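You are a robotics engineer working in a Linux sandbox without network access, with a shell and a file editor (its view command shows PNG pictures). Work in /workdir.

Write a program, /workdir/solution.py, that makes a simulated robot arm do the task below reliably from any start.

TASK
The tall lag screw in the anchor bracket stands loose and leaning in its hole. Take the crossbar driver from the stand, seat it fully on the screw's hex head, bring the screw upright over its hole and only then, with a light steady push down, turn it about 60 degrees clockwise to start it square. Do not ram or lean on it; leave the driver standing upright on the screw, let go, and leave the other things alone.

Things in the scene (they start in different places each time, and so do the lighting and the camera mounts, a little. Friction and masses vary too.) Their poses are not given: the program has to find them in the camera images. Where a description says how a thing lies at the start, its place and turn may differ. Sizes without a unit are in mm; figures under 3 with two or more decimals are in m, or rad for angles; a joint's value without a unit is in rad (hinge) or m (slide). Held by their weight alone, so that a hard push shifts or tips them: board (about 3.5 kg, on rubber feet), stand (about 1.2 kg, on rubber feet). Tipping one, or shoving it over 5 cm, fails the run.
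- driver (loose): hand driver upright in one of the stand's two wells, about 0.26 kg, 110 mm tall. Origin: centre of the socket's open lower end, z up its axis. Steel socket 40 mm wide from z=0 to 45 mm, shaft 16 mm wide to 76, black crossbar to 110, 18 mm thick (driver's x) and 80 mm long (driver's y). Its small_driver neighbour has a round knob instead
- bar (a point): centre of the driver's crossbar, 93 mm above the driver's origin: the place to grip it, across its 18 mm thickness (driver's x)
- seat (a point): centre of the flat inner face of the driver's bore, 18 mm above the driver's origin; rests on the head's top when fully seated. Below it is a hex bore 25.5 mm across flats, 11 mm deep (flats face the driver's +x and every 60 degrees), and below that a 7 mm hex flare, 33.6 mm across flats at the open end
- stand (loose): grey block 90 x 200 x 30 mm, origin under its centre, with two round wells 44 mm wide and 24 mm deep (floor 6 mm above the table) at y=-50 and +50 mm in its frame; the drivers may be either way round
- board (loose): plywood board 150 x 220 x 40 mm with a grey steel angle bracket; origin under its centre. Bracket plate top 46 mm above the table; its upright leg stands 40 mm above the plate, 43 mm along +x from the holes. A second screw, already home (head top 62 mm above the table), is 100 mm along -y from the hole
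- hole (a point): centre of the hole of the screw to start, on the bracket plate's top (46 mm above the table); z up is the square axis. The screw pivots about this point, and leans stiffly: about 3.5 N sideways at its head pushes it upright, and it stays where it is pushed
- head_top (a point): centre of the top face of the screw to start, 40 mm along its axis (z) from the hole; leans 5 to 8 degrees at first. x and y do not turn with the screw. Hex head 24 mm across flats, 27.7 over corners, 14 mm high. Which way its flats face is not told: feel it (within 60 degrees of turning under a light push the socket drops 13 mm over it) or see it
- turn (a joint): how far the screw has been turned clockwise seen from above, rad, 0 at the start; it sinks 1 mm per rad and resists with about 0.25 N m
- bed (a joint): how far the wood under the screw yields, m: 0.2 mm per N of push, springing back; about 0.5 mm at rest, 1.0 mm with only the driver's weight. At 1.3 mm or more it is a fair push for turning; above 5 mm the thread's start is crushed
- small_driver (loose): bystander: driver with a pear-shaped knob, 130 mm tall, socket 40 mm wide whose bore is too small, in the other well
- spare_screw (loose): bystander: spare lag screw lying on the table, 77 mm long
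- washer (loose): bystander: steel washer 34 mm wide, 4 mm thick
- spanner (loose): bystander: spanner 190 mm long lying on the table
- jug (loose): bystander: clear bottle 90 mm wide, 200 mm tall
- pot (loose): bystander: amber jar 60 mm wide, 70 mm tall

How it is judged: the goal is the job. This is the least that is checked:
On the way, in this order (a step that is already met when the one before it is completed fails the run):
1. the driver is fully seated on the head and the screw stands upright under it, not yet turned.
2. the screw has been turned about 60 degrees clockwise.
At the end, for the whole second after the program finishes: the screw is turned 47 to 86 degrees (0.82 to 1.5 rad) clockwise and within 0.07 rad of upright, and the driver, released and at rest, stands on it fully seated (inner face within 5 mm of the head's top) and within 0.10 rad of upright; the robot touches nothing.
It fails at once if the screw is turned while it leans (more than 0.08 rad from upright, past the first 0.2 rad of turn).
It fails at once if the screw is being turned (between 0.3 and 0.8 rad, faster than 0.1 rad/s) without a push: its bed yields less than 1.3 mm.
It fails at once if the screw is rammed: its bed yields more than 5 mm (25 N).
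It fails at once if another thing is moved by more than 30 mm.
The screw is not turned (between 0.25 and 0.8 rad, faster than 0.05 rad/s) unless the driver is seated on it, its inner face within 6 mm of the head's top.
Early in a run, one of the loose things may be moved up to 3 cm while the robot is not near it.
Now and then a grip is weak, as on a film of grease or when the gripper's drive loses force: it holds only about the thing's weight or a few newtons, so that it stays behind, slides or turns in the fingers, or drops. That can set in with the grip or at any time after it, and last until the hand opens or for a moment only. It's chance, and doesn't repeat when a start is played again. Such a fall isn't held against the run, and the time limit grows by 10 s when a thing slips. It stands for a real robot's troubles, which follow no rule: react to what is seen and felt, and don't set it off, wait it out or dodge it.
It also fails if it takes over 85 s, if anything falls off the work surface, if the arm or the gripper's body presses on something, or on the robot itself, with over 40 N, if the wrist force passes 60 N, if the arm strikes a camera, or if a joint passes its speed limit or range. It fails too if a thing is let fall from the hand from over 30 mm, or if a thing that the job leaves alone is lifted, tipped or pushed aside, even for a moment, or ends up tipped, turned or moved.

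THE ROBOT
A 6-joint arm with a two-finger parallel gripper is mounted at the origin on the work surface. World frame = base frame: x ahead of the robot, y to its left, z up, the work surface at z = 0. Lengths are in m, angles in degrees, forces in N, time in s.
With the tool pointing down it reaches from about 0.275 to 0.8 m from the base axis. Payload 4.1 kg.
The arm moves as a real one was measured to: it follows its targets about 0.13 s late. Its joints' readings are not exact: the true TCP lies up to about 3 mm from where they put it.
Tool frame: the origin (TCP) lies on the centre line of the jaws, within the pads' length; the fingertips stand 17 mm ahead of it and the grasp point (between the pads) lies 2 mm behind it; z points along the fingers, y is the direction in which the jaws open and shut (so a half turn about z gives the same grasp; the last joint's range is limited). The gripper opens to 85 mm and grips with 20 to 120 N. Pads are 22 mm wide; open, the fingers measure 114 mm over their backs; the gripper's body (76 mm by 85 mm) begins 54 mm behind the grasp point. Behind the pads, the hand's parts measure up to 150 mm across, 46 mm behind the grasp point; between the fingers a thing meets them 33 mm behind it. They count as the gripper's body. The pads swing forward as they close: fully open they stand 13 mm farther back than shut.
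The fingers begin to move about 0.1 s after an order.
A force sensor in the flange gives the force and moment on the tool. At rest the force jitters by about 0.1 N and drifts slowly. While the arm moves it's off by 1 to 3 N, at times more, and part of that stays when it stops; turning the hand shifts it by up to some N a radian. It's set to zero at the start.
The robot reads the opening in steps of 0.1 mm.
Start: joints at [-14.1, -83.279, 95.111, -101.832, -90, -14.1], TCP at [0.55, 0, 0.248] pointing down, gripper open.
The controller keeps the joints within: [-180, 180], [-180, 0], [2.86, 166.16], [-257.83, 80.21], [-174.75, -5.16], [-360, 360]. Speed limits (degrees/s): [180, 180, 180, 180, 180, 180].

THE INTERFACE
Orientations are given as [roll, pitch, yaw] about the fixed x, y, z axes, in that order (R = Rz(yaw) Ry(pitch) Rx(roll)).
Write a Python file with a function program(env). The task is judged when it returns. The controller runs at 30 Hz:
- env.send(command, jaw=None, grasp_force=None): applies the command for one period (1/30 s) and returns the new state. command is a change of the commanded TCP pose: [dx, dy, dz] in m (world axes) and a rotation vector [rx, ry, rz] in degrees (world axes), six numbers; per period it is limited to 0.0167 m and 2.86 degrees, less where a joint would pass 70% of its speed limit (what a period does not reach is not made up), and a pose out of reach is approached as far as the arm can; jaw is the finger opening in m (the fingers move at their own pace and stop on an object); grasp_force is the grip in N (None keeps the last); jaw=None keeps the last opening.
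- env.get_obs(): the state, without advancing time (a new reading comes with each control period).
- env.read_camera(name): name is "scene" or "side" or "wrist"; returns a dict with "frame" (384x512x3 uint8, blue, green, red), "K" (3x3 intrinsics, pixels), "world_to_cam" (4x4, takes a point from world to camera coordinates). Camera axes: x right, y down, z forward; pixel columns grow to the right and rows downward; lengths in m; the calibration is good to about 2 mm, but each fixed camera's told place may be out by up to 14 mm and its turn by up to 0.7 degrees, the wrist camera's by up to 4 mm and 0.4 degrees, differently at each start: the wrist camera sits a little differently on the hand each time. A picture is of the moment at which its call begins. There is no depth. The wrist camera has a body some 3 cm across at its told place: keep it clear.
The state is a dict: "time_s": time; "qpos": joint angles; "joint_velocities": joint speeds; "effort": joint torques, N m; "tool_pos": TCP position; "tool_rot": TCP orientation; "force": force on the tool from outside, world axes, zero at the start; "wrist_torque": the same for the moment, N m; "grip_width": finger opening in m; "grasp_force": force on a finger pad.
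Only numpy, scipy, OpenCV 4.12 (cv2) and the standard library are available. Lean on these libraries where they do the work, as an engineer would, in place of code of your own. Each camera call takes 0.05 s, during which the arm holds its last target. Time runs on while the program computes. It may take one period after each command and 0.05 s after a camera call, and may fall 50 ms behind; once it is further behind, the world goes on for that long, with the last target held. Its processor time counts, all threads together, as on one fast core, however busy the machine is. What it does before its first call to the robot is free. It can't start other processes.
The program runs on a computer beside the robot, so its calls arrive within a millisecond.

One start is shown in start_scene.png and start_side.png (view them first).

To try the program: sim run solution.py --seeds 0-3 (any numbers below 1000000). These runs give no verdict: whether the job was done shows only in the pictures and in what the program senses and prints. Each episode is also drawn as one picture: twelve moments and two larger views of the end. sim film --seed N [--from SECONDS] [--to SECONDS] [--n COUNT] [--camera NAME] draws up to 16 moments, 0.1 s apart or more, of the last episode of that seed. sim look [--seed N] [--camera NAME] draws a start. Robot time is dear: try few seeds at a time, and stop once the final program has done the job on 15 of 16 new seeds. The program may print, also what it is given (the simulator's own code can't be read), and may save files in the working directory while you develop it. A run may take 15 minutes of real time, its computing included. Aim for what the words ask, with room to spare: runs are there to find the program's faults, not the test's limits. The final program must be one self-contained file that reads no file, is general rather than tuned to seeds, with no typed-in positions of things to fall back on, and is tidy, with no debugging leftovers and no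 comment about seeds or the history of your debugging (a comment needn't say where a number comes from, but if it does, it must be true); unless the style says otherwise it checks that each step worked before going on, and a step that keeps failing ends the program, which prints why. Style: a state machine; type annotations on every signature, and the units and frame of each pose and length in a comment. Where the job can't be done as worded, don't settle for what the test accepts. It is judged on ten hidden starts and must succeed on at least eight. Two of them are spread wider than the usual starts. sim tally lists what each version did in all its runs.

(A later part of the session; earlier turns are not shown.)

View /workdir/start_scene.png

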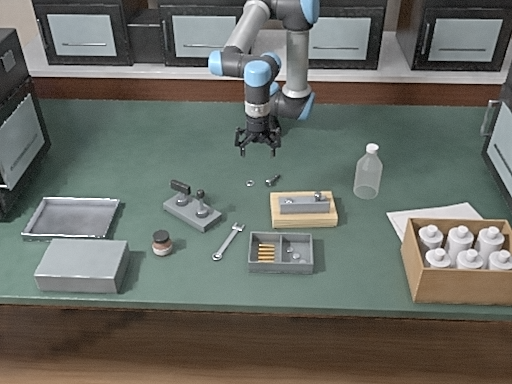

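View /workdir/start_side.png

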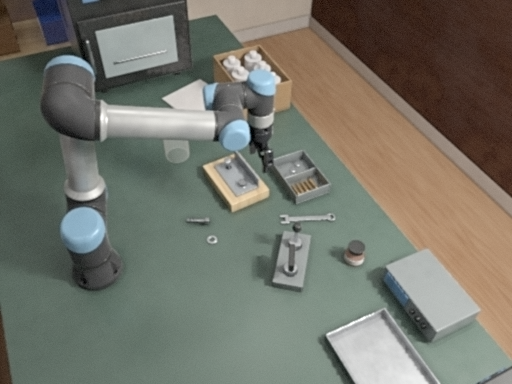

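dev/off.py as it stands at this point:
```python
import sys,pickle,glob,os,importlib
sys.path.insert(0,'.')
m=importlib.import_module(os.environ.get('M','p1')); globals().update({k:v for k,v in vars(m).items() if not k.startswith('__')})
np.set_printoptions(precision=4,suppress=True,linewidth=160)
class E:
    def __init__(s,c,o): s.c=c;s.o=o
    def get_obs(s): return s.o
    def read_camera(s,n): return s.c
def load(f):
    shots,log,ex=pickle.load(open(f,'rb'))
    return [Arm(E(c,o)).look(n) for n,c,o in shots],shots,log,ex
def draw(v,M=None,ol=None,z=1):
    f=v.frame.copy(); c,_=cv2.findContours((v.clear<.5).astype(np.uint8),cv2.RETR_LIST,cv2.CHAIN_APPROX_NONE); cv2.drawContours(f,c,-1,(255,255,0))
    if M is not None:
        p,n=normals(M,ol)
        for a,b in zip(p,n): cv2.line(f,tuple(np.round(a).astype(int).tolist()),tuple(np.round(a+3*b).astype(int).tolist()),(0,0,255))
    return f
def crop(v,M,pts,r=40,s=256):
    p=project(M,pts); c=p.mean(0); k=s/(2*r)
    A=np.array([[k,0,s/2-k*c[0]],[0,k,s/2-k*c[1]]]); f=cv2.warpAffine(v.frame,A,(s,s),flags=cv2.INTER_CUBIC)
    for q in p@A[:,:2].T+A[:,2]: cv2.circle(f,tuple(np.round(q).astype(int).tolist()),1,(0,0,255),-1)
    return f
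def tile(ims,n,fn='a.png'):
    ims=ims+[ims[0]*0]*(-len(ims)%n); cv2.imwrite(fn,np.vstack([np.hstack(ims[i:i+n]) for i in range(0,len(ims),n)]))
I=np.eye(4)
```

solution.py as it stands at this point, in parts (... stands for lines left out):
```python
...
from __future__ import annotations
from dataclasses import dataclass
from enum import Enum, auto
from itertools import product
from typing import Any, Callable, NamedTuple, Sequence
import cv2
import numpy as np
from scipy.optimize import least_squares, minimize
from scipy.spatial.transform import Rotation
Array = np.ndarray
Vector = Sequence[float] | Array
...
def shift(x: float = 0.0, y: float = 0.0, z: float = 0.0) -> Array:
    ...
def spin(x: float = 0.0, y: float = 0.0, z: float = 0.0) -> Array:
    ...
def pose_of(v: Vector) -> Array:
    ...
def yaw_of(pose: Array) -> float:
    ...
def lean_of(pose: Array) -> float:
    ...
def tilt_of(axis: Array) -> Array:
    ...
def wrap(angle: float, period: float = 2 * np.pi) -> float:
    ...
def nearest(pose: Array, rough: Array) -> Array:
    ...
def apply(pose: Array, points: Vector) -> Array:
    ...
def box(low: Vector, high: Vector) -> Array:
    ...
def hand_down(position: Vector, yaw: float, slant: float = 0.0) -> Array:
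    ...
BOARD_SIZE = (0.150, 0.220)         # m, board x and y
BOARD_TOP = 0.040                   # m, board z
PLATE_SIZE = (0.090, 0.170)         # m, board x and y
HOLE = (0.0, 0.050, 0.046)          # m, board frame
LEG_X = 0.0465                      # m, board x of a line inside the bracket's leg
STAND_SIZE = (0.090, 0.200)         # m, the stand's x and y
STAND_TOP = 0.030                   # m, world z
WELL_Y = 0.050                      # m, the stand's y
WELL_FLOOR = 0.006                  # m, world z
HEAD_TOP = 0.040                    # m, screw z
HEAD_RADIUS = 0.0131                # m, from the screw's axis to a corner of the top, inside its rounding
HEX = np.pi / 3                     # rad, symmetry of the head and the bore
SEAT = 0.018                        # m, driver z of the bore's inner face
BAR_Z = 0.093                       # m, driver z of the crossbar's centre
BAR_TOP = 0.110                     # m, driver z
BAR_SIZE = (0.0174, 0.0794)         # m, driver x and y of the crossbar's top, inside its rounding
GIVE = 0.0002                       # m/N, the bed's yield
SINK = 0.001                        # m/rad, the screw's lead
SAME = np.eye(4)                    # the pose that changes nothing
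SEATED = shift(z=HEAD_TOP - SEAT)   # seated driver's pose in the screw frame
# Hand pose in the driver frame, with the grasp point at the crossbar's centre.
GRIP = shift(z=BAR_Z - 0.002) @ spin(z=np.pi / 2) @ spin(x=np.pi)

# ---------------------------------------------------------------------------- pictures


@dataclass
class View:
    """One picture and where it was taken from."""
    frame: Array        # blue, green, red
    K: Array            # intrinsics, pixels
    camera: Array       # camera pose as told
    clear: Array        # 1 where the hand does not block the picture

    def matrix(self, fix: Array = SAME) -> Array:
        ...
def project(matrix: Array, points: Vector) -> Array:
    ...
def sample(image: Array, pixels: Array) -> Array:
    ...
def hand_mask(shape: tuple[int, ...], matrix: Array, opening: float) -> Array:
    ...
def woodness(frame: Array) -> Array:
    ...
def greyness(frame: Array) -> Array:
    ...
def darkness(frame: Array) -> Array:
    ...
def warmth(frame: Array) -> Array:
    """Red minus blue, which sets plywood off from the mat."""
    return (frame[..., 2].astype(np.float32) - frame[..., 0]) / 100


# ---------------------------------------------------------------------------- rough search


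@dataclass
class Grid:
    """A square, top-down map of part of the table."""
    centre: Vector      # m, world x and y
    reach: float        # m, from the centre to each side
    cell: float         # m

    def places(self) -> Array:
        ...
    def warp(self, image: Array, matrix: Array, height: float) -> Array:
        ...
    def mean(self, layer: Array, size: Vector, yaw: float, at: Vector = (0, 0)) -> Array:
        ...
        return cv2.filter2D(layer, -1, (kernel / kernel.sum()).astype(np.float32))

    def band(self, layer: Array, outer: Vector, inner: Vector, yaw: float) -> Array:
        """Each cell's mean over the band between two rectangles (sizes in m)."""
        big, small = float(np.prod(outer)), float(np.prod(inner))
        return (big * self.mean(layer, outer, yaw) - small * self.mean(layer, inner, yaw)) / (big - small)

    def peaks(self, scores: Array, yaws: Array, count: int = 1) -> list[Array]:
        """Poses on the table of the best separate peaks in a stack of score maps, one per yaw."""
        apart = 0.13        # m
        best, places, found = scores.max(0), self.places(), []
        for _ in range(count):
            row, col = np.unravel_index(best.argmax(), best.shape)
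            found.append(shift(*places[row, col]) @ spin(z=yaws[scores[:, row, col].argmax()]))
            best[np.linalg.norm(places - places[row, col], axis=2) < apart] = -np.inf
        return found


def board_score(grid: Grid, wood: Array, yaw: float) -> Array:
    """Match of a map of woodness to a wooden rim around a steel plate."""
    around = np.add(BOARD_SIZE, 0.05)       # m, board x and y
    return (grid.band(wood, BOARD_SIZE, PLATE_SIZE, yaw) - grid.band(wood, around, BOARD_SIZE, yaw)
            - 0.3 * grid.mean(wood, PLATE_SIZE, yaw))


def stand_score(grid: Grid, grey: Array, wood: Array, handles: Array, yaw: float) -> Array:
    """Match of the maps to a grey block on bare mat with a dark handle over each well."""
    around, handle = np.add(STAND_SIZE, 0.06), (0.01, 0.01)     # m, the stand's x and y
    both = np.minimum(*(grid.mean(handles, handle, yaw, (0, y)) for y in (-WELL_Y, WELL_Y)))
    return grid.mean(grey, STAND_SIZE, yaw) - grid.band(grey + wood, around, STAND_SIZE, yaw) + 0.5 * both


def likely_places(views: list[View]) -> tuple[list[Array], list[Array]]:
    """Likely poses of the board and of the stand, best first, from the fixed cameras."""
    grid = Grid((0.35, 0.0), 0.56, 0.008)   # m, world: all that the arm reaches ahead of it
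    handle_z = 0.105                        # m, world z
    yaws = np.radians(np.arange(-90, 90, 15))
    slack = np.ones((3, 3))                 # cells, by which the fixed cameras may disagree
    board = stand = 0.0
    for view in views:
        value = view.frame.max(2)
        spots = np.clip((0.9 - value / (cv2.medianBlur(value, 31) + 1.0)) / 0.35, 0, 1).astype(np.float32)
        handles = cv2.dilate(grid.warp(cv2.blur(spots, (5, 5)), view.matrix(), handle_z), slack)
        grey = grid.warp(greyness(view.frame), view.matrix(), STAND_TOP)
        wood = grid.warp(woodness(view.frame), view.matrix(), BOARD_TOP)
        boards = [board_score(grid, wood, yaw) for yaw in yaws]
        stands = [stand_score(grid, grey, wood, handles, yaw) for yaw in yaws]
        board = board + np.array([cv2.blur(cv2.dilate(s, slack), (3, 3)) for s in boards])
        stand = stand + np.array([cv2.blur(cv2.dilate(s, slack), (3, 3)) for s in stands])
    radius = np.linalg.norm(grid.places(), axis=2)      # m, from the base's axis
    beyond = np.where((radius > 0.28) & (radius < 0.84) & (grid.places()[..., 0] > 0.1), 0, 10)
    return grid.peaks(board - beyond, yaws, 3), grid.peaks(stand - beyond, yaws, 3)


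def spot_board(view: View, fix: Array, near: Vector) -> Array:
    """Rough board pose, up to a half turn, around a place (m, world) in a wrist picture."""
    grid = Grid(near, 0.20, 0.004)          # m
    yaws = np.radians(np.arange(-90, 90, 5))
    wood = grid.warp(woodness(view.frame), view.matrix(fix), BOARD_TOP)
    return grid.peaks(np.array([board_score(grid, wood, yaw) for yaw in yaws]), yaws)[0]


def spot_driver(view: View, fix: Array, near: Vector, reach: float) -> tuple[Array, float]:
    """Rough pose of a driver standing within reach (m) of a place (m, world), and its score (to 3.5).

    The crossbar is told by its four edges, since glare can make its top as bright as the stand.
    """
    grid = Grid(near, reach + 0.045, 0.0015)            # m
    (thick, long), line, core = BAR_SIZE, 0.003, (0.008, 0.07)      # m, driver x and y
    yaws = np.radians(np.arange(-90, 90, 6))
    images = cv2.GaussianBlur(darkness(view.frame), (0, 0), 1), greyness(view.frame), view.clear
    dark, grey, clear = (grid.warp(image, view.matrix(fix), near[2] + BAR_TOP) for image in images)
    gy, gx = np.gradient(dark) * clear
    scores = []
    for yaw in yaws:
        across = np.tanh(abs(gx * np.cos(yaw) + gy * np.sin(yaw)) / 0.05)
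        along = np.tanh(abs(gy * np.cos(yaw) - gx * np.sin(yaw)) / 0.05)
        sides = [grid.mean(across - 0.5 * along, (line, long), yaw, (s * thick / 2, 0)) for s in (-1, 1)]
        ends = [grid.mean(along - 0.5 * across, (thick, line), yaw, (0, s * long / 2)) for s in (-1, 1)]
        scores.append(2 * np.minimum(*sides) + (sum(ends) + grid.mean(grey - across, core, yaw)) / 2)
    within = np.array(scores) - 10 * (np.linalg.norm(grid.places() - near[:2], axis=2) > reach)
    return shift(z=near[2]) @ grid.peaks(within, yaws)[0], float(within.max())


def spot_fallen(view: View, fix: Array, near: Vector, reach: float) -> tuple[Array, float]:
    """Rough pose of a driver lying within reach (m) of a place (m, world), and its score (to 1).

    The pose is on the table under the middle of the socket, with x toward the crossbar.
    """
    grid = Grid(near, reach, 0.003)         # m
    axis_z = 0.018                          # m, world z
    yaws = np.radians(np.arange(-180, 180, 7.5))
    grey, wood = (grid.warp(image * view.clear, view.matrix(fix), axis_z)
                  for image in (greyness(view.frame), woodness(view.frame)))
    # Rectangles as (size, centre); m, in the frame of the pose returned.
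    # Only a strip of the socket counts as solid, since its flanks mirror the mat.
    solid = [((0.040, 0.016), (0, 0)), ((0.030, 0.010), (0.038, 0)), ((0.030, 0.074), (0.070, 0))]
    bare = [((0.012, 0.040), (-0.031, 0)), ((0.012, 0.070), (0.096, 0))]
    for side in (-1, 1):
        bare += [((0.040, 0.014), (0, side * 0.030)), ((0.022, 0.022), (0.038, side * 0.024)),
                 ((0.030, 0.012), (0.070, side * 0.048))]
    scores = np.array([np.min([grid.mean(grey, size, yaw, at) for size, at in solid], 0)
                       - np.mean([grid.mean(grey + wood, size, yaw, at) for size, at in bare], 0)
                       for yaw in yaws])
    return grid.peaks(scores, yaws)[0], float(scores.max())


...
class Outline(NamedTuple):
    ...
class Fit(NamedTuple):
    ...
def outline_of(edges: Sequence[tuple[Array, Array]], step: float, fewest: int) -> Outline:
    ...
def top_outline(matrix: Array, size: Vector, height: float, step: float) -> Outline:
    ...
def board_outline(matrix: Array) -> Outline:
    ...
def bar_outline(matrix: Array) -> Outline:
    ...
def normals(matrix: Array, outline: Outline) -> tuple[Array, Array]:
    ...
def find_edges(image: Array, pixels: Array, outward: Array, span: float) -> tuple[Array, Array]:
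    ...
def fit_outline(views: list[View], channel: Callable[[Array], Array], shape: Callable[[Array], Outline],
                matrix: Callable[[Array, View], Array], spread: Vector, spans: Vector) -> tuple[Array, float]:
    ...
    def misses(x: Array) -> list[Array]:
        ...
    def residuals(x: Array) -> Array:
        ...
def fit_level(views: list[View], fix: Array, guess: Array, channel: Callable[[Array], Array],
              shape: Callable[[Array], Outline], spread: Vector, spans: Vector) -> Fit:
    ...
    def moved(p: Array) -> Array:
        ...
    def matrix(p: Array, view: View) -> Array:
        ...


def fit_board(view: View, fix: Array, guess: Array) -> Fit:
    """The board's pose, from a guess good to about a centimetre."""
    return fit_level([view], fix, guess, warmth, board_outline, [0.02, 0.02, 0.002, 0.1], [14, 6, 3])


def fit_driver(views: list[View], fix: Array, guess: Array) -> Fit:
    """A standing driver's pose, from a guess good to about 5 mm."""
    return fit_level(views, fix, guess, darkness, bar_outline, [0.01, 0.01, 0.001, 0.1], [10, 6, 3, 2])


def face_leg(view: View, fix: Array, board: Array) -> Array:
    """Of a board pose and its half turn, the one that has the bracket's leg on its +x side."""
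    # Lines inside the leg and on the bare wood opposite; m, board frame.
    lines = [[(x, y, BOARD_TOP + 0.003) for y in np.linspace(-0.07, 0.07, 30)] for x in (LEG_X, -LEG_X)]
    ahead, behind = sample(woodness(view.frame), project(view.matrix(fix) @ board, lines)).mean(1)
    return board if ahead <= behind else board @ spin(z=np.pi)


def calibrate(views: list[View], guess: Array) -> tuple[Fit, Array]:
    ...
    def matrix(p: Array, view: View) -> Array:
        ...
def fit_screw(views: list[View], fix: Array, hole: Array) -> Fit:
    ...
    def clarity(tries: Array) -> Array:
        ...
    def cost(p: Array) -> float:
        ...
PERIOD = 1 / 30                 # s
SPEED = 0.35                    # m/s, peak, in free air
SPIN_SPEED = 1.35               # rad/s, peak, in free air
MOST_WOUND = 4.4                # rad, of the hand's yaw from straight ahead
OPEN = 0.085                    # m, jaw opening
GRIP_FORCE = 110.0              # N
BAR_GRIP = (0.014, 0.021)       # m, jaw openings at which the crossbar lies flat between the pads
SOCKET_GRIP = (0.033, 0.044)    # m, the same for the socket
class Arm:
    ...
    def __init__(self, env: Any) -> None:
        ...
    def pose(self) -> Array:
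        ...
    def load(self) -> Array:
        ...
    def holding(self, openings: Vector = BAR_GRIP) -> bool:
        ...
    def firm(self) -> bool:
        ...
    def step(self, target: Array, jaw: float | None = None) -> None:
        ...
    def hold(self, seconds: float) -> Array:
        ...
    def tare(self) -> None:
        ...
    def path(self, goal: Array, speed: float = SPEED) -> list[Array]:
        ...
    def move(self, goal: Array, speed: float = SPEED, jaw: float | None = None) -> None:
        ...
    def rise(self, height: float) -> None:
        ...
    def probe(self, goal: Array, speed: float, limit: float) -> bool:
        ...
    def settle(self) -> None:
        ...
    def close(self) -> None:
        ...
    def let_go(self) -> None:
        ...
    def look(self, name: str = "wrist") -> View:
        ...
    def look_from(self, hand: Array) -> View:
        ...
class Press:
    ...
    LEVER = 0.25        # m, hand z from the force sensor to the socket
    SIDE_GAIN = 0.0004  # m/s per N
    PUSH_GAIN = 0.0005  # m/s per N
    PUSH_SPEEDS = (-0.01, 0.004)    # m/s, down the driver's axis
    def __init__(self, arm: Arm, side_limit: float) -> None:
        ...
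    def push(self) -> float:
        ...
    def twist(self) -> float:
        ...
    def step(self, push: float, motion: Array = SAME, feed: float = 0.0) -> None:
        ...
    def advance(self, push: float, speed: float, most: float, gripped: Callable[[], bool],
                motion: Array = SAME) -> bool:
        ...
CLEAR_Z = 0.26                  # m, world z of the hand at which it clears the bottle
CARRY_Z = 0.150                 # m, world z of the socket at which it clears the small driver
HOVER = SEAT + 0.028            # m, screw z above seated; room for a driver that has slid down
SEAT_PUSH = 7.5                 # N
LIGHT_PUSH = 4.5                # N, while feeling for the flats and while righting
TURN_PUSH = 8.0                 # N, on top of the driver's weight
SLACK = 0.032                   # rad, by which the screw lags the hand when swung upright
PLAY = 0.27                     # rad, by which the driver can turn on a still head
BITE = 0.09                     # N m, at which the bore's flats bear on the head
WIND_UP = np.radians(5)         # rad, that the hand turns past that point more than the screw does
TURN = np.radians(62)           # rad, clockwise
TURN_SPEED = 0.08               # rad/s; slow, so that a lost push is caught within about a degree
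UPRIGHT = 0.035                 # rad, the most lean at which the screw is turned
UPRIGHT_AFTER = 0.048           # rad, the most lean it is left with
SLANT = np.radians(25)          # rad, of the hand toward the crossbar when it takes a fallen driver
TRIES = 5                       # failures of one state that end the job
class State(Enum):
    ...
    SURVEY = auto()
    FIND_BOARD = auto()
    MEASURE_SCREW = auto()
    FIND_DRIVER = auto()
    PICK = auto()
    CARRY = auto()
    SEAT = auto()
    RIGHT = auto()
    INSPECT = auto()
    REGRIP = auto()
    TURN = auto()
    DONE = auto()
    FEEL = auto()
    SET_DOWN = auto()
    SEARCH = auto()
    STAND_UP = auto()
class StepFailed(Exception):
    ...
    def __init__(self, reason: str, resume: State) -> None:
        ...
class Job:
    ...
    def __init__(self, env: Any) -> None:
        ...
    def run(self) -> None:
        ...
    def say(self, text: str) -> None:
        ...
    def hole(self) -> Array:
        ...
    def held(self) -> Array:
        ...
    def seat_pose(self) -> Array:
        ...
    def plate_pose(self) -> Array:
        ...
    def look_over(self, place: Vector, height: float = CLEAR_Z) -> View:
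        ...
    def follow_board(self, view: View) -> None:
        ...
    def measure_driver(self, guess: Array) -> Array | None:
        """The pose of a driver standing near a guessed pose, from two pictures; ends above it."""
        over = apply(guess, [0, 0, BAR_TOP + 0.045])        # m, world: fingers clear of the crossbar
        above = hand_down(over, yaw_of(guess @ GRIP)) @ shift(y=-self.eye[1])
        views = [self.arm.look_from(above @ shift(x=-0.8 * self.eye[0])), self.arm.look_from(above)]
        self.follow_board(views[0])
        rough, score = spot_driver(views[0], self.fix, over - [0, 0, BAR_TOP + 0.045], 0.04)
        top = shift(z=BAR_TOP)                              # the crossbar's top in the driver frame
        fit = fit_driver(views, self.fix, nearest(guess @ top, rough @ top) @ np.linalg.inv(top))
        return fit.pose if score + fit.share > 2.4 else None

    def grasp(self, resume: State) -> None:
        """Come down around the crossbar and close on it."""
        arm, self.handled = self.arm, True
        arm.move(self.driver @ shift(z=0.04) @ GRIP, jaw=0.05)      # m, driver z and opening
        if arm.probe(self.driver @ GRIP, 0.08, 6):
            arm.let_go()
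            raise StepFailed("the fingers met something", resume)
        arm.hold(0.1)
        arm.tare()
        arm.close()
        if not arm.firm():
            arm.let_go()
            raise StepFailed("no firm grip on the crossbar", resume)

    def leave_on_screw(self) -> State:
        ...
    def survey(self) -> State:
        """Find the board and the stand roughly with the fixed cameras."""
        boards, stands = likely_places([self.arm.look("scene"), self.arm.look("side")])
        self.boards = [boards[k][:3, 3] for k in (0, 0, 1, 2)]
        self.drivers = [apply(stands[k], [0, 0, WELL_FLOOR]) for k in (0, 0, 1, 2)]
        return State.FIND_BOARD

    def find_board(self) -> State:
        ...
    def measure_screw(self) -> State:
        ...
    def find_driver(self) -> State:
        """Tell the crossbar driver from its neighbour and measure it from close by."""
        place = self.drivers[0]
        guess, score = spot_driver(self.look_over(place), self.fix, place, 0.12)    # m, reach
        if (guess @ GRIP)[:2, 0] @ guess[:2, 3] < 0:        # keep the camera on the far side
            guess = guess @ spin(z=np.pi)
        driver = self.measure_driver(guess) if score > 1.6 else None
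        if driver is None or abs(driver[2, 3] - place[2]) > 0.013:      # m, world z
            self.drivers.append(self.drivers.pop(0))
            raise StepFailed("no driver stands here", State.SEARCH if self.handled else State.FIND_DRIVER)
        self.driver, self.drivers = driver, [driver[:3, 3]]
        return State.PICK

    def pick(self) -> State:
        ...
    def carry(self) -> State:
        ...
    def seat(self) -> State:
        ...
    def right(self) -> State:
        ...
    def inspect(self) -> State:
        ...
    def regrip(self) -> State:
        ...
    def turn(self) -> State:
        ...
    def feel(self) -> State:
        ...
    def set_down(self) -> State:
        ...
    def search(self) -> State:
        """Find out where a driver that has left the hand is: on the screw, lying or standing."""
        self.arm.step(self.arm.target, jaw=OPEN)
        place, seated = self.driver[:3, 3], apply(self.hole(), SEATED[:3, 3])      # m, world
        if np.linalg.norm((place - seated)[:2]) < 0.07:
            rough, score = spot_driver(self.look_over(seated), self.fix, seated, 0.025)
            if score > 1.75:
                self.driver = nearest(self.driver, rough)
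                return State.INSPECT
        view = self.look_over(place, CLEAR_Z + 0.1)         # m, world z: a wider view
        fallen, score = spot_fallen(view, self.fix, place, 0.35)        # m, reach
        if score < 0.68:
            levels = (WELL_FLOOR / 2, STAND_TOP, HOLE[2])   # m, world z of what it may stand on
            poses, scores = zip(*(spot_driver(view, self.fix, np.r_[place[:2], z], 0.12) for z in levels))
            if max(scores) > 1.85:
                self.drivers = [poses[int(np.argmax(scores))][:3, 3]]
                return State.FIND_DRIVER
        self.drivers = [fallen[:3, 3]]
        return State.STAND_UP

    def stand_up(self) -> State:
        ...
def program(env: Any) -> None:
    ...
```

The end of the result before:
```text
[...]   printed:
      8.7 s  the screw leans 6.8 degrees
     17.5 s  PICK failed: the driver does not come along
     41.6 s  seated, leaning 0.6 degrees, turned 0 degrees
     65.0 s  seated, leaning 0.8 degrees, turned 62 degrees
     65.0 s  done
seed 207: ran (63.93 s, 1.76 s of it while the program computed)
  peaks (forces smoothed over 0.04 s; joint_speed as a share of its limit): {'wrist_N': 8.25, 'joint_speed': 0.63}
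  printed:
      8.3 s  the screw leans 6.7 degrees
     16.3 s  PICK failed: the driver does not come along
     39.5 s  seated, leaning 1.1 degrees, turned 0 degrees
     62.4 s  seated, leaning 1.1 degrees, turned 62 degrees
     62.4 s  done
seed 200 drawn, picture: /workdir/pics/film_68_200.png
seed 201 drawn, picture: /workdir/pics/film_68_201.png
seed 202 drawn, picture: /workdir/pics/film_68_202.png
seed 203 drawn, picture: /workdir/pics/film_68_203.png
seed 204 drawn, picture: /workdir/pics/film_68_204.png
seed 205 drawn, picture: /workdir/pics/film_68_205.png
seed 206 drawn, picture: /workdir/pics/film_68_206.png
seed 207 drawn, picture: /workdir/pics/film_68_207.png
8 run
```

```bash
cd /workdir; sim run solution.py --seeds 208-215 | grep -v drawn; (cat solution.py; cat <<'E'

class J(Job):
    def pick(s):
        h=s.arm.hold
        def hold(t):
            r=h(t)
            if t==0.15: print('weight',-r[2],s.arm.state['grasp_force'])
            return r
        s.arm.hold=hold
        try: super().pick()
        except StepFailed as e: print(e)
        return State.DONE
def program(env): J(env).run()
E
) > dev/run_pick.py; sim run dev/run_pick.py --seeds 206,207 | grep -v drawn
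```

```text
seed 208: ran (52.73 s, 1.32 s of it while the program computed)
  peaks (forces smoothed over 0.04 s; joint_speed as a share of its limit): {'wrist_N': 8.4, 'joint_speed': 0.56}
  printed:
      8.8 s  the screw leans 7.4 degrees
     28.1 s  seated, leaning 1.4 degrees, turned 0 degrees
     51.2 s  seated, leaning 1.8 degrees, turned 62 degrees
     51.2 s  done
seed 209: ran (52.44 s, 1.19 s of it while the program computed)
  peaks (forces smoothed over 0.04 s; joint_speed as a share of its limit): {'wrist_N': 8.09, 'joint_speed': 0.56}
  printed:
      8.3 s  the screw leans 7.1 degrees
     28.2 s  seated, leaning 1.6 degrees, turned 0 degrees
     50.9 s  seated, leaning 1.5 degrees, turned 62 degrees
     50.9 s  done
seed 210: ran (82.62 s, 2.1 s of it while the program computed)
  peaks (forces smoothed over 0.04 s; joint_speed as a share of its limit): {'wrist_N': 8.76, 'joint_speed': 0.56}
  printed:
      7.9 s  the screw leans 4.7 degrees
     28.6 s  seated, leaning 0.9 degrees, turned 0 degrees
     33.5 s  TURN failed: the push is lost
     34.9 s  seated, leaning 1.1 degrees, turned 0 degrees
     58.3 s  INSPECT failed: the driver is not seen on the screw
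     74.7 s  INSPECT failed: no firm grip on the crossbar
     76.2 s  INSPECT failed: the driver does not stand on the screw
     81.1 s  seated, leaning 0.6 degrees, turned 62 degrees
     81.1 s  done
seed 211: ran (53.1 s, 1.22 s of it while the program computed)
  peaks (forces smoothed over 0.04 s; joint_speed as a share of its limit): {'wrist_N': 8.75, 'joint_speed': 0.49}
  printed:
      8.1 s  the screw leans 5.9 degrees
     28.5 s  seated, leaning 1.8 degrees, turned 0 degrees
     51.6 s  seated, leaning 2.2 degrees, turned 62 degrees
     51.6 s  done
seed 212: ran (53.54 s, 1.16 s of it while the program computed)
  peaks (forces smoothed over 0.04 s; joint_speed as a share of its limit): {'wrist_N': 8.29, 'joint_speed': 0.56}
  printed:
      8.5 s  the screw leans 6.4 degrees
     28.8 s  seated, leaning 1.6 degrees, turned 0 degrees
     52.0 s  seated, leaning 1.8 degrees, turned 62 degrees
     52.0 s  done
seed 213: ran (51.28 s, 1.46 s of it while the program computed)
  peaks (forces smoothed over 0.04 s; joint_speed as a share of its limit): {'wrist_N': 8.68, 'joint_speed': 0.61}
  printed:
      8.0 s  the screw leans 5.0 degrees
     26.9 s  seated, leaning 1.4 degrees, turned 0 degrees
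     49.8 s  seated, leaning 1.5 degrees, turned 62 degrees
     49.8 s  done
seed 214: ran (53.61 s, 1.19 s of it while the program computed)
  peaks (forces smoothed over 0.04 s; joint_speed as a share of its limit): {'wrist_N': 8.48, 'joint_speed': 0.49}
  printed:
      8.4 s  the screw leans 5.3 degrees
     29.2 s  seated, leaning 1.1 degrees, turned 0 degrees
     52.1 s  seated, leaning 1.3 degrees, turned 62 degrees
     52.1 s  done
seed 215: ran (41.74 s, 2.58 s of it while the program computed)
  peaks (forces smoothed over 0.04 s; joint_speed as a share of its limit): {'wrist_N': 1.81, 'joint_speed': 0.56}
  printed:
      8.3 s  the screw leans 5.7 degrees
     14.0 s  FIND_DRIVER failed: no driver stands here
     21.6 s  FIND_DRIVER failed: no driver stands here
     25.9 s  FIND_DRIVER failed: no driver stands here
     33.3 s  FIND_DRIVER failed: no driver stands here
     40.3 s  FIND_DRIVER failed: no driver stands here
     40.3 s  giving up: FIND_DRIVER keeps failing
8 run
seed 206: ran (18.74 s, 0.91 s of it while the program computed)
  peaks (forces smoothed over 0.04 s; joint_speed as a share of its limit): {'wrist_N': 2.85, 'joint_speed': 0.49}
  printed:
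      8.7 s  the screw leans 6.8 degrees
    weight -0.2132216189973949 6.983409002423286
    the driver does not come along
     17.4 s  done
seed 207: ran (18.16 s, 0.92 s of it while the program computed)
  peaks (forces smoothed over 0.04 s; joint_speed as a share of its limit): {'wrist_N': 4.05, 'joint_speed': 0.63}
  printed:
      8.2 s  the screw leans 6.8 degrees
    weight 3.554701695009588 107.1740984916687
     16.9 s  done
2 run
```

```bash
cd /workdir; (cat solution.py dev/rec.py dev/tail_check.py; cat <<'E'

class J(Job):
    def say(s,t):
        super().say(t)
        if s.failures[State.FIND_DRIVER]>=1 and 'FIND' in t or 'not seen' in t: raise KeyboardInterrupt
def program(env):
    env=Rec(env); j=J(env)
    try: j.run()
    except KeyboardInterrupt: pass
    finally: env.save('v',dict(fix=j.fix,board=j.board,screw=j.screw,driver=j.driver))
E
) > dev/run_v.py; sim run dev/run_v.py --seeds 215,210 | grep -v drawn; cat > dev/o14.py <<'E'
from off import *
ims=[]
for f in sorted(glob.glob('data/v_*')):
    V,shots,log,ex=load(f);print(f,[round(s[2]['time_s'],1) for s in shots]); ims+=[draw(v) for v in V[-4:]]
tile(ims,4)
E
M=solution python3 dev/o14.py
```

View /workdir/a.png

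```text
seed 215: ran (60.45 s, 1.65 s of it while the program computed)
  peaks (forces smoothed over 0.04 s; joint_speed as a share of its limit): {'wrist_N': 8.9, 'joint_speed': 0.56}
  printed:
      8.3 s  the screw leans 5.6 degrees
          spot 2.2       spot 2.0 share 0.24 z 0.0082
     14.0 s  FIND_DRIVER failed: no driver stands here
          spot 2.03       spot 1.97 share 0.83 z 0.0043
          spot 1.87 share 0.95 z 0.0637
     35.7 s  seated, leaning 1.3 degrees, turned 0 degrees
          spot 2.08 share 0.97 z 0.0651
     58.9 s  seated, leaning 1.4 degrees, turned 62 degrees
     58.9 s  done
    saved e753e2
seed 210: ran (53.22 s, 1.37 s of it while the program computed)
  peaks (forces smoothed over 0.04 s; joint_speed as a share of its limit): {'wrist_N': 8.77, 'joint_speed': 0.56}
  printed:
      7.9 s  the screw leans 4.8 degrees
          spot 2.35       spot 2.01 share 0.97 z 0.0037
          spot 2.03 share 0.99 z 0.0647
     28.4 s  seated, leaning 1.1 degrees, turned 0 degrees
          spot 2.07 share 0.28 z 0.0787
     51.7 s  INSPECT failed: the driver is not seen on the screw
    saved 240972
2 run
data/v_240972.pkl [0.0, 0.1, 1.3, 2.3, 4.2, 6.0, 7.9, 10.9, 13.9, 14.6, 20.1, 27.7, 28.4, 50.9, 51.7]
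data/v_e753e2.pkl [0.0, 0.1, 1.9, 2.7, 4.5, 6.4, 8.3, 11.0, 13.3, 14.0, 17.6, 20.8, 21.6, 27.4, 34.9, 35.7, 58.2, 58.9]
```

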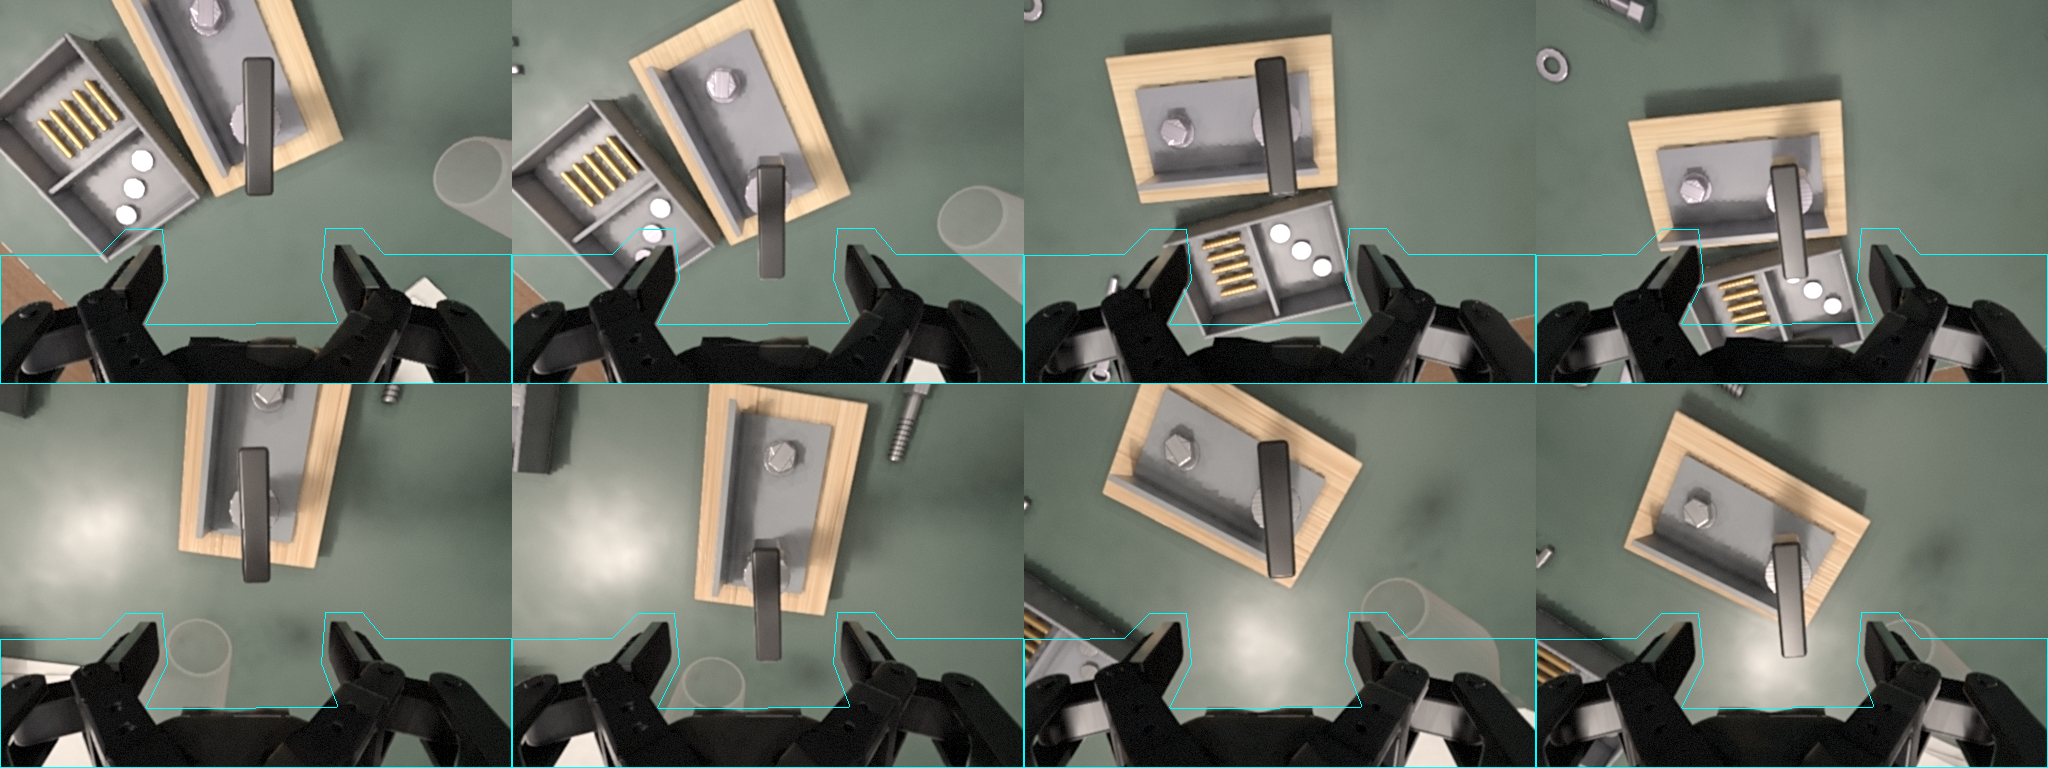

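```bash
cd /workdir; cat > dev/o15.py <<'E'
from off import *
rng=np.random.default_rng(0);C=[]
if not os.path.exists('data/pairs.pkl'):
  for f in sorted(glob.glob('data/[rfdwv]_*')):
    V,shots,log,ex=load(f);fix=ex['fix']
    H=[Arm(E(c,o)).pose() for n,c,o in shots]
    for i in range(6,len(V)-1):
        D=np.linalg.inv(H[i+1])@H[i]
        if -.064<D[0,3]<-.05 and abs(D[2,3])<.001 and abs(D[1,3])<.002 and not(f.endswith('be1dee.pkl') and i>20):
            for k in range(4):
                g=H[i+1]@shift(0,.004,.064)@np.linalg.inv(GRIP)@shift(*rng.normal(0,.002,3)*[1,1,.7])
                r,sc=spot_driver(V[i],fix,g[:3,3],.03); C.append((f,i,V[i:i+2],fix,nearest(g,r),sc))
ims=[]
for sp in ([10,6,3,2],[6,4,3,2],[4,3,2],[4,3,2,2],[3,3,2,2]):
    R=[fit_level(vs,fix,g,darkness,bar_outline,[.01,.01,.001,.1],sp) for f,i,vs,fix,g,sc in C]
    t=np.array([c[5]>1.8 for c in C]); sh=np.array([r.share for r in R]); sc=np.array([c[5] for c in C])
    dv=np.array([np.abs(r.pose-c[4])[:3,3] for r,c in zip(R,C)])
    print(sp,t.sum(),'true share pct',np.percentile(sh[t],[0,1,5,50]).round(2),'sum min',(sh+sc)[t].min().round(2),'false max',(sh+sc)[~t].max().round(2),sh[~t].max().round(2),'move',dv[t].max(0),sorted({(C[k][0][5:],C[k][1]) for k in np.where(t&(sh<.7))[0]}))
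E
M=solution python3 dev/o15.py
```

```text
[10, 6, 3, 2] 373 true share pct [0.17 0.69 0.76 0.96] sum min 2.17 false max 2.74 0.95 move [0.008  0.0031 0.0069] [('d_6c2786.pkl', 17), ('d_6c2786.pkl', 29), ('v_e753e2.pkl', 8), ('v_e753e2.pkl', 11)]
[6, 4, 3, 2] 373 true share pct [0.07 0.69 0.76 0.96] sum min 2.09 false max 2.75 0.96 move [0.0033 0.0031 0.0069] [('d_6c2786.pkl', 17), ('v_e753e2.pkl', 8), ('v_e753e2.pkl', 11)]
[4, 3, 2] 373 true share pct [0.22 0.67 0.76 0.96] sum min 2.21 false max 2.75 0.96 move [0.0034 0.003  0.0068] [('d_6c2786.pkl', 17), ('d_6c2786.pkl', 29), ('v_e753e2.pkl', 8), ('v_e753e2.pkl', 11), ('w_2bc619.pkl', 8)]
[4, 3, 2, 2] 373 true share pct [0.17 0.67 0.76 0.96] sum min 2.21 false max 2.75 0.96 move [0.0034 0.003  0.0069] [('d_6c2786.pkl', 17), ('d_6c2786.pkl', 29), ('v_240972.pkl', 13), ('v_e753e2.pkl', 8), ('v_e753e2.pkl', 11), ('w_2bc619.pkl', 8)]
[3, 3, 2, 2] 373 true share pct [0.11 0.67 0.8  0.96] sum min 2.13 false max 2.75 0.96 move [0.0037 0.0039 0.0069] [('d_6c2786.pkl', 17), ('d_6c2786.pkl', 29), ('v_240972.pkl', 13), ('v_e753e2.pkl', 8), ('v_e753e2.pkl', 11), ('w_2bc619.pkl', 8)]
```

```bash
cd /workdir; cat > dev/o16.py <<'E'
from off import *
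ims=[]
for f,i in (('v_e753e2',8),('v_e753e2',11),('v_240972',13),('w_2bc619',8)):
    V,shots,log,ex=load(f'data/{f}.pkl');fix=ex['fix'];H=Arm(E(*shots[i+1][1:])).pose()
    g=H@shift(0,.004,.064)@np.linalg.inv(GRIP); r,sc=spot_driver(V[i],fix,g[:3,3],.03); g=nearest(g,r)
    d,sh=fit_driver(V[i:i+2],fix,g); print(f,sc,sh,g[:3,3],d[:3,3])
    for v in V[i:i+2]:
        M=v.matrix(fix)@d; ims.append(crop(v,M,bar_outline(M).points,80,440))
tile(ims,4)
E
M=solution python3 dev/o16.py
```

View /workdir/a.png

```text
v_e753e2 2.0702518579362676 0.2826086956521739 [ 0.5454 -0.2696  0.0059] [ 0.5403 -0.2721  0.0091]
v_e753e2 2.050800615594917 0.8333333333333334 [ 0.5634 -0.2666  0.006 ] [ 0.5638 -0.2689  0.0043]
v_240972 2.0362551707157657 0.8260869565217391 [0.5905 0.1486 0.0681] [0.5909 0.1486 0.0651]
w_2bc619 2.0871998303789585 0.8974358974358975 [ 0.638  -0.2722  0.006 ] [ 0.6381 -0.271   0.0035]
```

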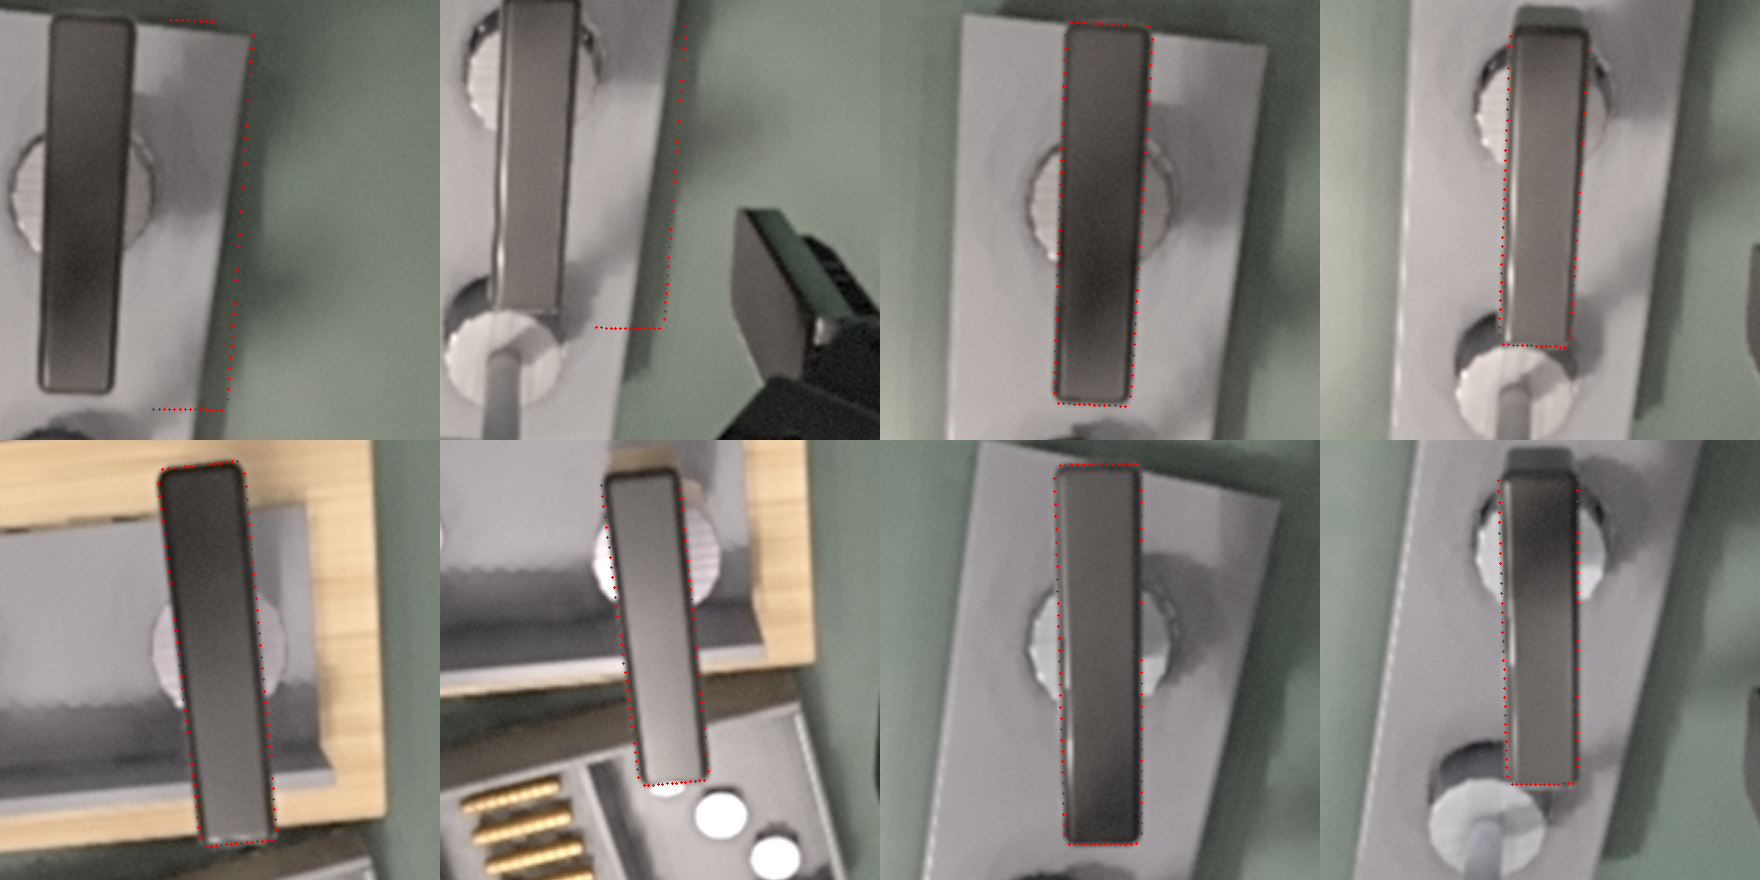

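```bash
cd /workdir; python3 - <<'E'
s=open('solution.py').read()
i=s.index("        across = np.tanh(abs(gx"); j=s.index("    within = np.array(scores)")
s=s[:i]+'''        across = np.tanh((gx * np.cos(yaw) + gy * np.sin(yaw)) / 0.05)
        along = np.tanh((gy * np.cos(yaw) - gx * np.sin(yaw)) / 0.05)
        sides = [grid.mean(np.maximum(-s * across, 0) - 0.3 * abs(along), (line, long), yaw, (s * thick / 2, 0))
                 for s in (-1, 1)]
        ends = [grid.mean(np.maximum(-s * along, 0) - 0.3 * abs(across), (thick, line), yaw, (0, s * long / 2))
                for s in (-1, 1)]
        plain = grid.mean(grey - abs(across), core, yaw)
        scores.append(2 * np.minimum(*sides) + (sum(ends) + plain) / 2)
'''+s[j:]
s=s.replace("yaws = np.radians(np.arange(-90, 90, 6))","yaws = np.radians(np.arange(-90, 90, 4))")
open('va.py','w').write(s)
E
cat > dev/o17.py <<'E'
from off import *
rng=np.random.default_rng(0)
op=Grid.peaks; L={}
def pk(s,sc,y,c=1):
    r=op(s,sc,y,c); L['map']=sc.max(0); L['pl']=s.places(); return r
Grid.peaks=pk
def margin(p):
    d=np.linalg.norm(L['pl']-p[:2],axis=2); return L['map'][d<.005].max(),L['map'][d>.014].max()
T=[];F=[];S=[];bad=[]
for f in sorted(glob.glob('data/[rfdwv]_*')):
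    V,shots,log,ex=load(f);fix=ex['fix']
    H=[Arm(E(c,o)).pose() for n,c,o in shots]
    for i in range(6,len(V)-1):
        D=np.linalg.inv(H[i+1])@H[i]
        if -.064<D[0,3]<-.05 and abs(D[2,3])<.001 and abs(D[1,3])<.002:
            g=H[i+1]@shift(0,.004,.064)@np.linalg.inv(GRIP)@shift(*rng.normal(0,.002,3)*[1,1,.7])
            r,sc=spot_driver(V[i],fix,g[:3,3],.04); d,sh=fit_driver(V[i:i+2],fix,nearest(g,r))
            if sh>.68 and sc+sh>2.4:
                T.append((*margin(d[:3,3]),sh))
                if H[i-1][2,3]>.25 and shots[i-1][0]=='wrist':
                    spot_driver(V[i-1],fix,d[:3,3]+[.03,.03,0],.12); S.append(margin(d[:3,3]))
            else: F.append((sc,sh)); bad.append((f[5:-4],i))
T,F,S=map(np.array,(T,F,S))
print(len(T),'true score',np.percentile(T[:,0],[0,5,50]),'margin',np.percentile(T[:,0]-T[:,1],[0,5,50]),'sum',np.percentile(T[:,0]+T[:,2],[0,5,50]))
print(len(F),'false score',np.sort(F[:,0])[-4:],'sum',np.sort(F.sum(1))[-4:],bad)
print(len(S),'survey true',np.percentile(S[:,0],[0,5,50]),'false',np.percentile(S[:,1],[50,95,100]),'margin',np.percentile(S[:,0]-S[:,1],[0,5,50]))
E
M=solution python3 dev/o17.py & M=va python3 dev/o17.py > /tmp/va.txt; wait; echo; cat /tmp/va.txt
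```

```text
95 true score [1.8149 1.9017 2.1589] margin [0.0321 0.2711 0.4984] sum [2.7714 2.8264 3.1166]
24 false score [1.74   1.7486 1.991  2.0901] sum [2.1933 2.2259 2.3576 2.4315] [('d_6c2786', 19), ('d_6c2786', 21), ('d_6c2786', 24), ('d_6c2786', 26), ('d_6c2786', 31), ('d_6c2786', 34), ('d_9781ee', 12), ('d_9781ee', 15), ('d_9781ee', 18), ('d_9781ee', 20), ('d_9781ee', 23), ('d_9781ee', 25), ('d_9781ee', 28), ('d_c96139', 12), ('d_c96139', 15), ('d_c96139', 18), ('d_c96139', 20), ('d_c96139', 23), ('d_c96139', 26), ('d_c96139', 28), ('d_c96139', 31), ('d_c96139', 33), ('v_240972', 13), ('v_e753e2', 11)]
31 survey true [2.0878 2.1549 2.3037] false [1.8087 2.0712 2.0884] margin [0.0067 0.128  0.5029]

95 true score [1.7453 1.95   2.2646] margin [0.0046 0.2446 0.7011] sum [2.5605 2.8343 3.2022]
24 false score [1.5416 1.7016 1.9743 2.3189] sum [2.0583 2.1735 2.3401 2.9553] [('d_6c2786', 19), ('d_6c2786', 21), ('d_6c2786', 24), ('d_6c2786', 26), ('d_6c2786', 31), ('d_6c2786', 34), ('d_9781ee', 12), ('d_9781ee', 15), ('d_9781ee', 18), ('d_9781ee', 20), ('d_9781ee', 23), ('d_9781ee', 25), ('d_9781ee', 28), ('d_c96139', 12), ('d_c96139', 15), ('d_c96139', 18), ('d_c96139', 20), ('d_c96139', 23), ('d_c96139', 26), ('d_c96139', 28), ('d_c96139', 31), ('d_c96139', 33), ('v_240972', 13), ('w_19fea8', 11)]
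32 survey true [1.6777 1.867  2.3661] false [1.6187 1.8682 1.9713] margin [0.0798 0.219  0.7899]
```

```bash
cd /workdir; python3 - <<'E'
s=open('va.py').read()
def rep(a,b):
    global s
    assert s.count(a)==1,a
    s=s.replace(a,b)
i=s.index("    def peaks("); j=s.index("def board_score")
s=s[:i]+'''    def peaks(self, scores: Array, yaws: Array, count: int = 1, apart: float = 0.0) -> list[Spot]:
        """The best peaks, some way apart (m), in a stack of score maps, one per yaw."""
        best, places, found = scores.max(0), self.places(), []
        for _ in range(count):
            row, col = np.unravel_index(best.argmax(), best.shape)
            pose = shift(*places[row, col]) @ spin(z=yaws[scores[:, row, col].argmax()])
            found.append(Spot(pose, float(best[row, col])))
            best[np.linalg.norm(places - places[row, col], axis=2) < apart] = -np.inf
        return found


'''+s[j:]
rep('''@dataclass
class Grid:''','''class Spot(NamedTuple):
    """A thing's rough pose, and how well it matches the picture there."""
    pose: Array
    score: float


@dataclass
class Grid:''')
rep("-> tuple[list[Array], list[Array]]:","-> tuple[list[Spot], list[Spot]]:")
rep("    return grid.peaks(board - beyond, yaws, 3), grid.peaks(stand - beyond, yaws, 3)","    apart = 0.13                                        # m, between the places returned\n    return grid.peaks(board - beyond, yaws, 3, apart), grid.peaks(stand - beyond, yaws, 3, apart)")
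rep("for yaw in yaws]), yaws)[0]","for yaw in yaws]), yaws)[0].pose")
rep('''def spot_driver(view: View, fix: Array, near: Vector, reach: float) -> tuple[Array, float]:
    """Rough pose of a driver standing within reach (m) of a place (m, world), and its score (to 3.5).

    The crossbar is told by its four edges, since glare can make its top as bright as the stand.
''','''def spot_drivers(view: View, fix: Array, near: Vector, reach: float) -> list[Spot]:
    """Candidates, best first, for a driver standing within reach (m) of a place (m, world).

    The crossbar is told by its four dark edges, since glare can make its top as bright as the
    stand. Scores go up to 3.5.
''')
rep("    return shift(z=near[2]) @ grid.peaks(within, yaws)[0], float(within.max())","    return [Spot(shift(z=near[2]) @ pose, score) for pose, score in grid.peaks(within, yaws, 4, thick / 2)]")
rep("reach: float) -> tuple[Array, float]:\n    \"\"\"Rough pose of a driver lying within reach (m) of a place (m, world), and its score (to 1).","reach: float) -> Spot:\n    \"\"\"Best candidate, scored up to 1, for a driver lying within reach (m) of a place (m, world).")
rep("return grid.peaks(scores, yaws)[0], float(scores.max())","return grid.peaks(scores, yaws)[0]")
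i=s.index("def fit_driver("); j=s.index("def face_leg")
s=s[:i]+'''def fit_driver(views: list[View], fix: Array, guess: Array) -> Spot:
    """The pose of a driver standing near a guess and at its tilt, scored up to 4.5.

    Other edges can pass for the crossbar at a glance, so several candidates are fitted.
    """
    top = shift(z=BAR_TOP)                  # the crossbar's top in the driver frame
    near = apply(guess, top[:3, 3]) - top[:3, 3]        # m, world: the origin, were it upright
    spread = [0.01, 0.01, 0.001, 0.1]       # m and rad, driver frame
    found = []
    for rough, score in spot_drivers(views[0], fix, near, 0.04):        # m, reach
        start = nearest(guess @ top, rough @ top) @ np.linalg.inv(top)
        fit = fit_level(views, fix, start, darkness, bar_outline, spread, [6, 4, 3, 2])
        found.append(Spot(fit.pose, score + fit.share))
    return best_of(found)


'''+s[j:]
rep('''@dataclass
class Grid:''','''def best_of(spots: list[Spot]) -> Spot:
    """The candidate with the highest score."""
    return spots[int(np.argmax([spot.score for spot in spots]))]


@dataclass
class Grid:''')
i=s.index("        rough, score = spot_driver(views[0]"); j=s.index("    def grasp(")
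s=s[:i]+'''        pose, score = fit_driver(views, self.fix, guess)
        return pose if score > 2.4 else None

'''+s[j:]
rep("[boards[k][:3, 3] for","[boards[k].pose[:3, 3] for");rep("apply(stands[k], [","apply(stands[k].pose, [")
rep("spot_driver(self.look_over(place), self.fix, place, 0.12)    # m","spot_drivers(self.look_over(place), self.fix, place, 0.12)[0]    # m")
rep("if score > 1.6 else","if score > 1.4 else")
rep("spot_driver(self.look_over(seated), self.fix, seated, 0.025)","spot_drivers(self.look_over(seated), self.fix, seated, 0.025)[0]")
rep('''            poses, scores = zip(*(spot_driver(view, self.fix, np.r_[place[:2], z], 0.12) for z in levels))
            if max(scores) > 1.85:
                self.drivers = [poses[int(np.argmax(scores))][:3, 3]]''','''            standing = best_of([spot_drivers(view, self.fix, np.r_[place[:2], z], 0.12)[0] for z in levels])
            if standing.score > 1.8:
                self.drivers = [standing.pose[:3, 3]]''')
open('va.py','w').write(s)
s=s.replace("np.maximum(-s * across, 0)","np.maximum(-s * across, 0.5 * s * across)").replace("np.maximum(-s * along, 0)","np.maximum(-s * along, 0.5 * s * along)")
open('vb.py','w').write(s)
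E
cat > dev/o17.py <<'E'
from off import *
import time
rng=np.random.default_rng(0)
ob=m.best_of; L={}
def bo(x): L['x']=x; return ob(x)
m.best_of=bo
T=[];F=[];S=[];t0=0
for f in sorted(glob.glob('data/[rfdwv]_*')):
    V,shots,log,ex=load(f);fix=ex['fix']
    H=[Arm(E(c,o)).pose() for n,c,o in shots]
    for i in range(6,len(V)-1):
        D=np.linalg.inv(H[i+1])@H[i]
        if -.064<D[0,3]<-.05 and abs(D[2,3])<.001 and abs(D[1,3])<.002:
            R=[]
            for k in range(3):
                g=H[i+1]@shift(0,.004,.064)@np.linalg.inv(GRIP)@shift(*rng.normal(0,.002,3)*[1,1,.7])
                t=time.process_time(); d,sc=fit_driver(V[i:i+2],fix,g); t0=max(t0,time.process_time()-t)
                o=[x.score for x in L['x'] if np.linalg.norm((x.pose-d)[:2,3])>.004]; R.append([sc,sc-max(o+[0]),*d[:3,3]])
            R=np.array(R)
            if R[:,0].max()>2.45:
                T.append([R[:,0].min(),R[:,1].min(),*np.ptp(R[:,2:],axis=0)])
                if T[-1][0]<2.65 or T[-1][1]<.3 or max(T[-1][2:4])>.0015: print(f,i,np.array(T[-1]))
                if H[i-1][2,3]>.25 and shots[i-1][0]=='wrist':
                    r=spot_drivers(V[i-1],fix,d[:3,3]+[.03,.03,0],.12); S.append((r[0].score,np.linalg.norm((r[0].pose-d)[:2,3])))
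            else: F.append(R[:,0].max())
T,S=np.array(T),np.array(S)
print(len(T),np.percentile(T,[0,5,50,95,100],axis=0),len(F),np.sort(F)[-4:],'survey',len(S),np.sort(S[:,0])[:3],np.sort(S[:,1])[-3:],t0)
E
M=va python3 dev/o17.py & M=vb python3 dev/o17.py > /tmp/va.txt; wait; echo; cat /tmp/va.txt
```

```text
data/f_40fc96.pkl 8 [2.844  0.2508 0.     0.     0.0002]
data/r_824fa2.pkl 11 [2.5438 0.3956 0.002  0.0013 0.0042]
data/v_240972.pkl 13 [2.5657 0.2455 0.0001 0.     0.0001]
data/v_e753e2.pkl 8 [3.0028 0.2789 0.0011 0.006  0.0077]
data/v_e753e2.pkl 11 [2.9179 0.2737 0.0002 0.0009 0.0042]
data/v_e753e2.pkl 14 [2.6831 0.2636 0.     0.     0.    ]
data/w_e2707b.pkl 8 [2.5696 0.3112 0.0001 0.001  0.0062]
97 [[2.5438 0.2455 0.     0.     0.    ]
 [2.7698 0.3047 0.     0.     0.    ]
 [3.1417 0.9628 0.     0.     0.    ]
 [3.5819 1.2834 0.0001 0.0001 0.0001]
 [3.6462 1.3509 0.002  0.006  0.0077]] 22 [1.8788 1.9421 1.9988 2.0699] survey 32 [1.8592 1.9275 1.97  ] [0.003  0.0034 0.0091] 0.29663283500000404

data/r_824fa2.pkl 11 [2.7334 0.4673 0.002  0.0013 0.0042]
data/v_e753e2.pkl 8 [3.0377 0.1347 0.0011 0.006  0.0077]
data/v_e753e2.pkl 11 [2.9769 0.0445 0.0013 0.0081 0.0042]
97 [[2.7334 0.0445 0.     0.     0.    ]
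 [2.9207 0.381  0.     0.     0.    ]
 [3.2772 0.9447 0.     0.     0.    ]
 [3.6052 1.189  0.0001 0.     0.0001]
 [3.6726 1.2101 0.002  0.0081 0.0077]] 22 [1.921  2.0509 2.112  2.2725] survey 32 [2.1182 2.1513 2.2331] [0.003  0.0034 0.0076] 0.29682278500000336
```

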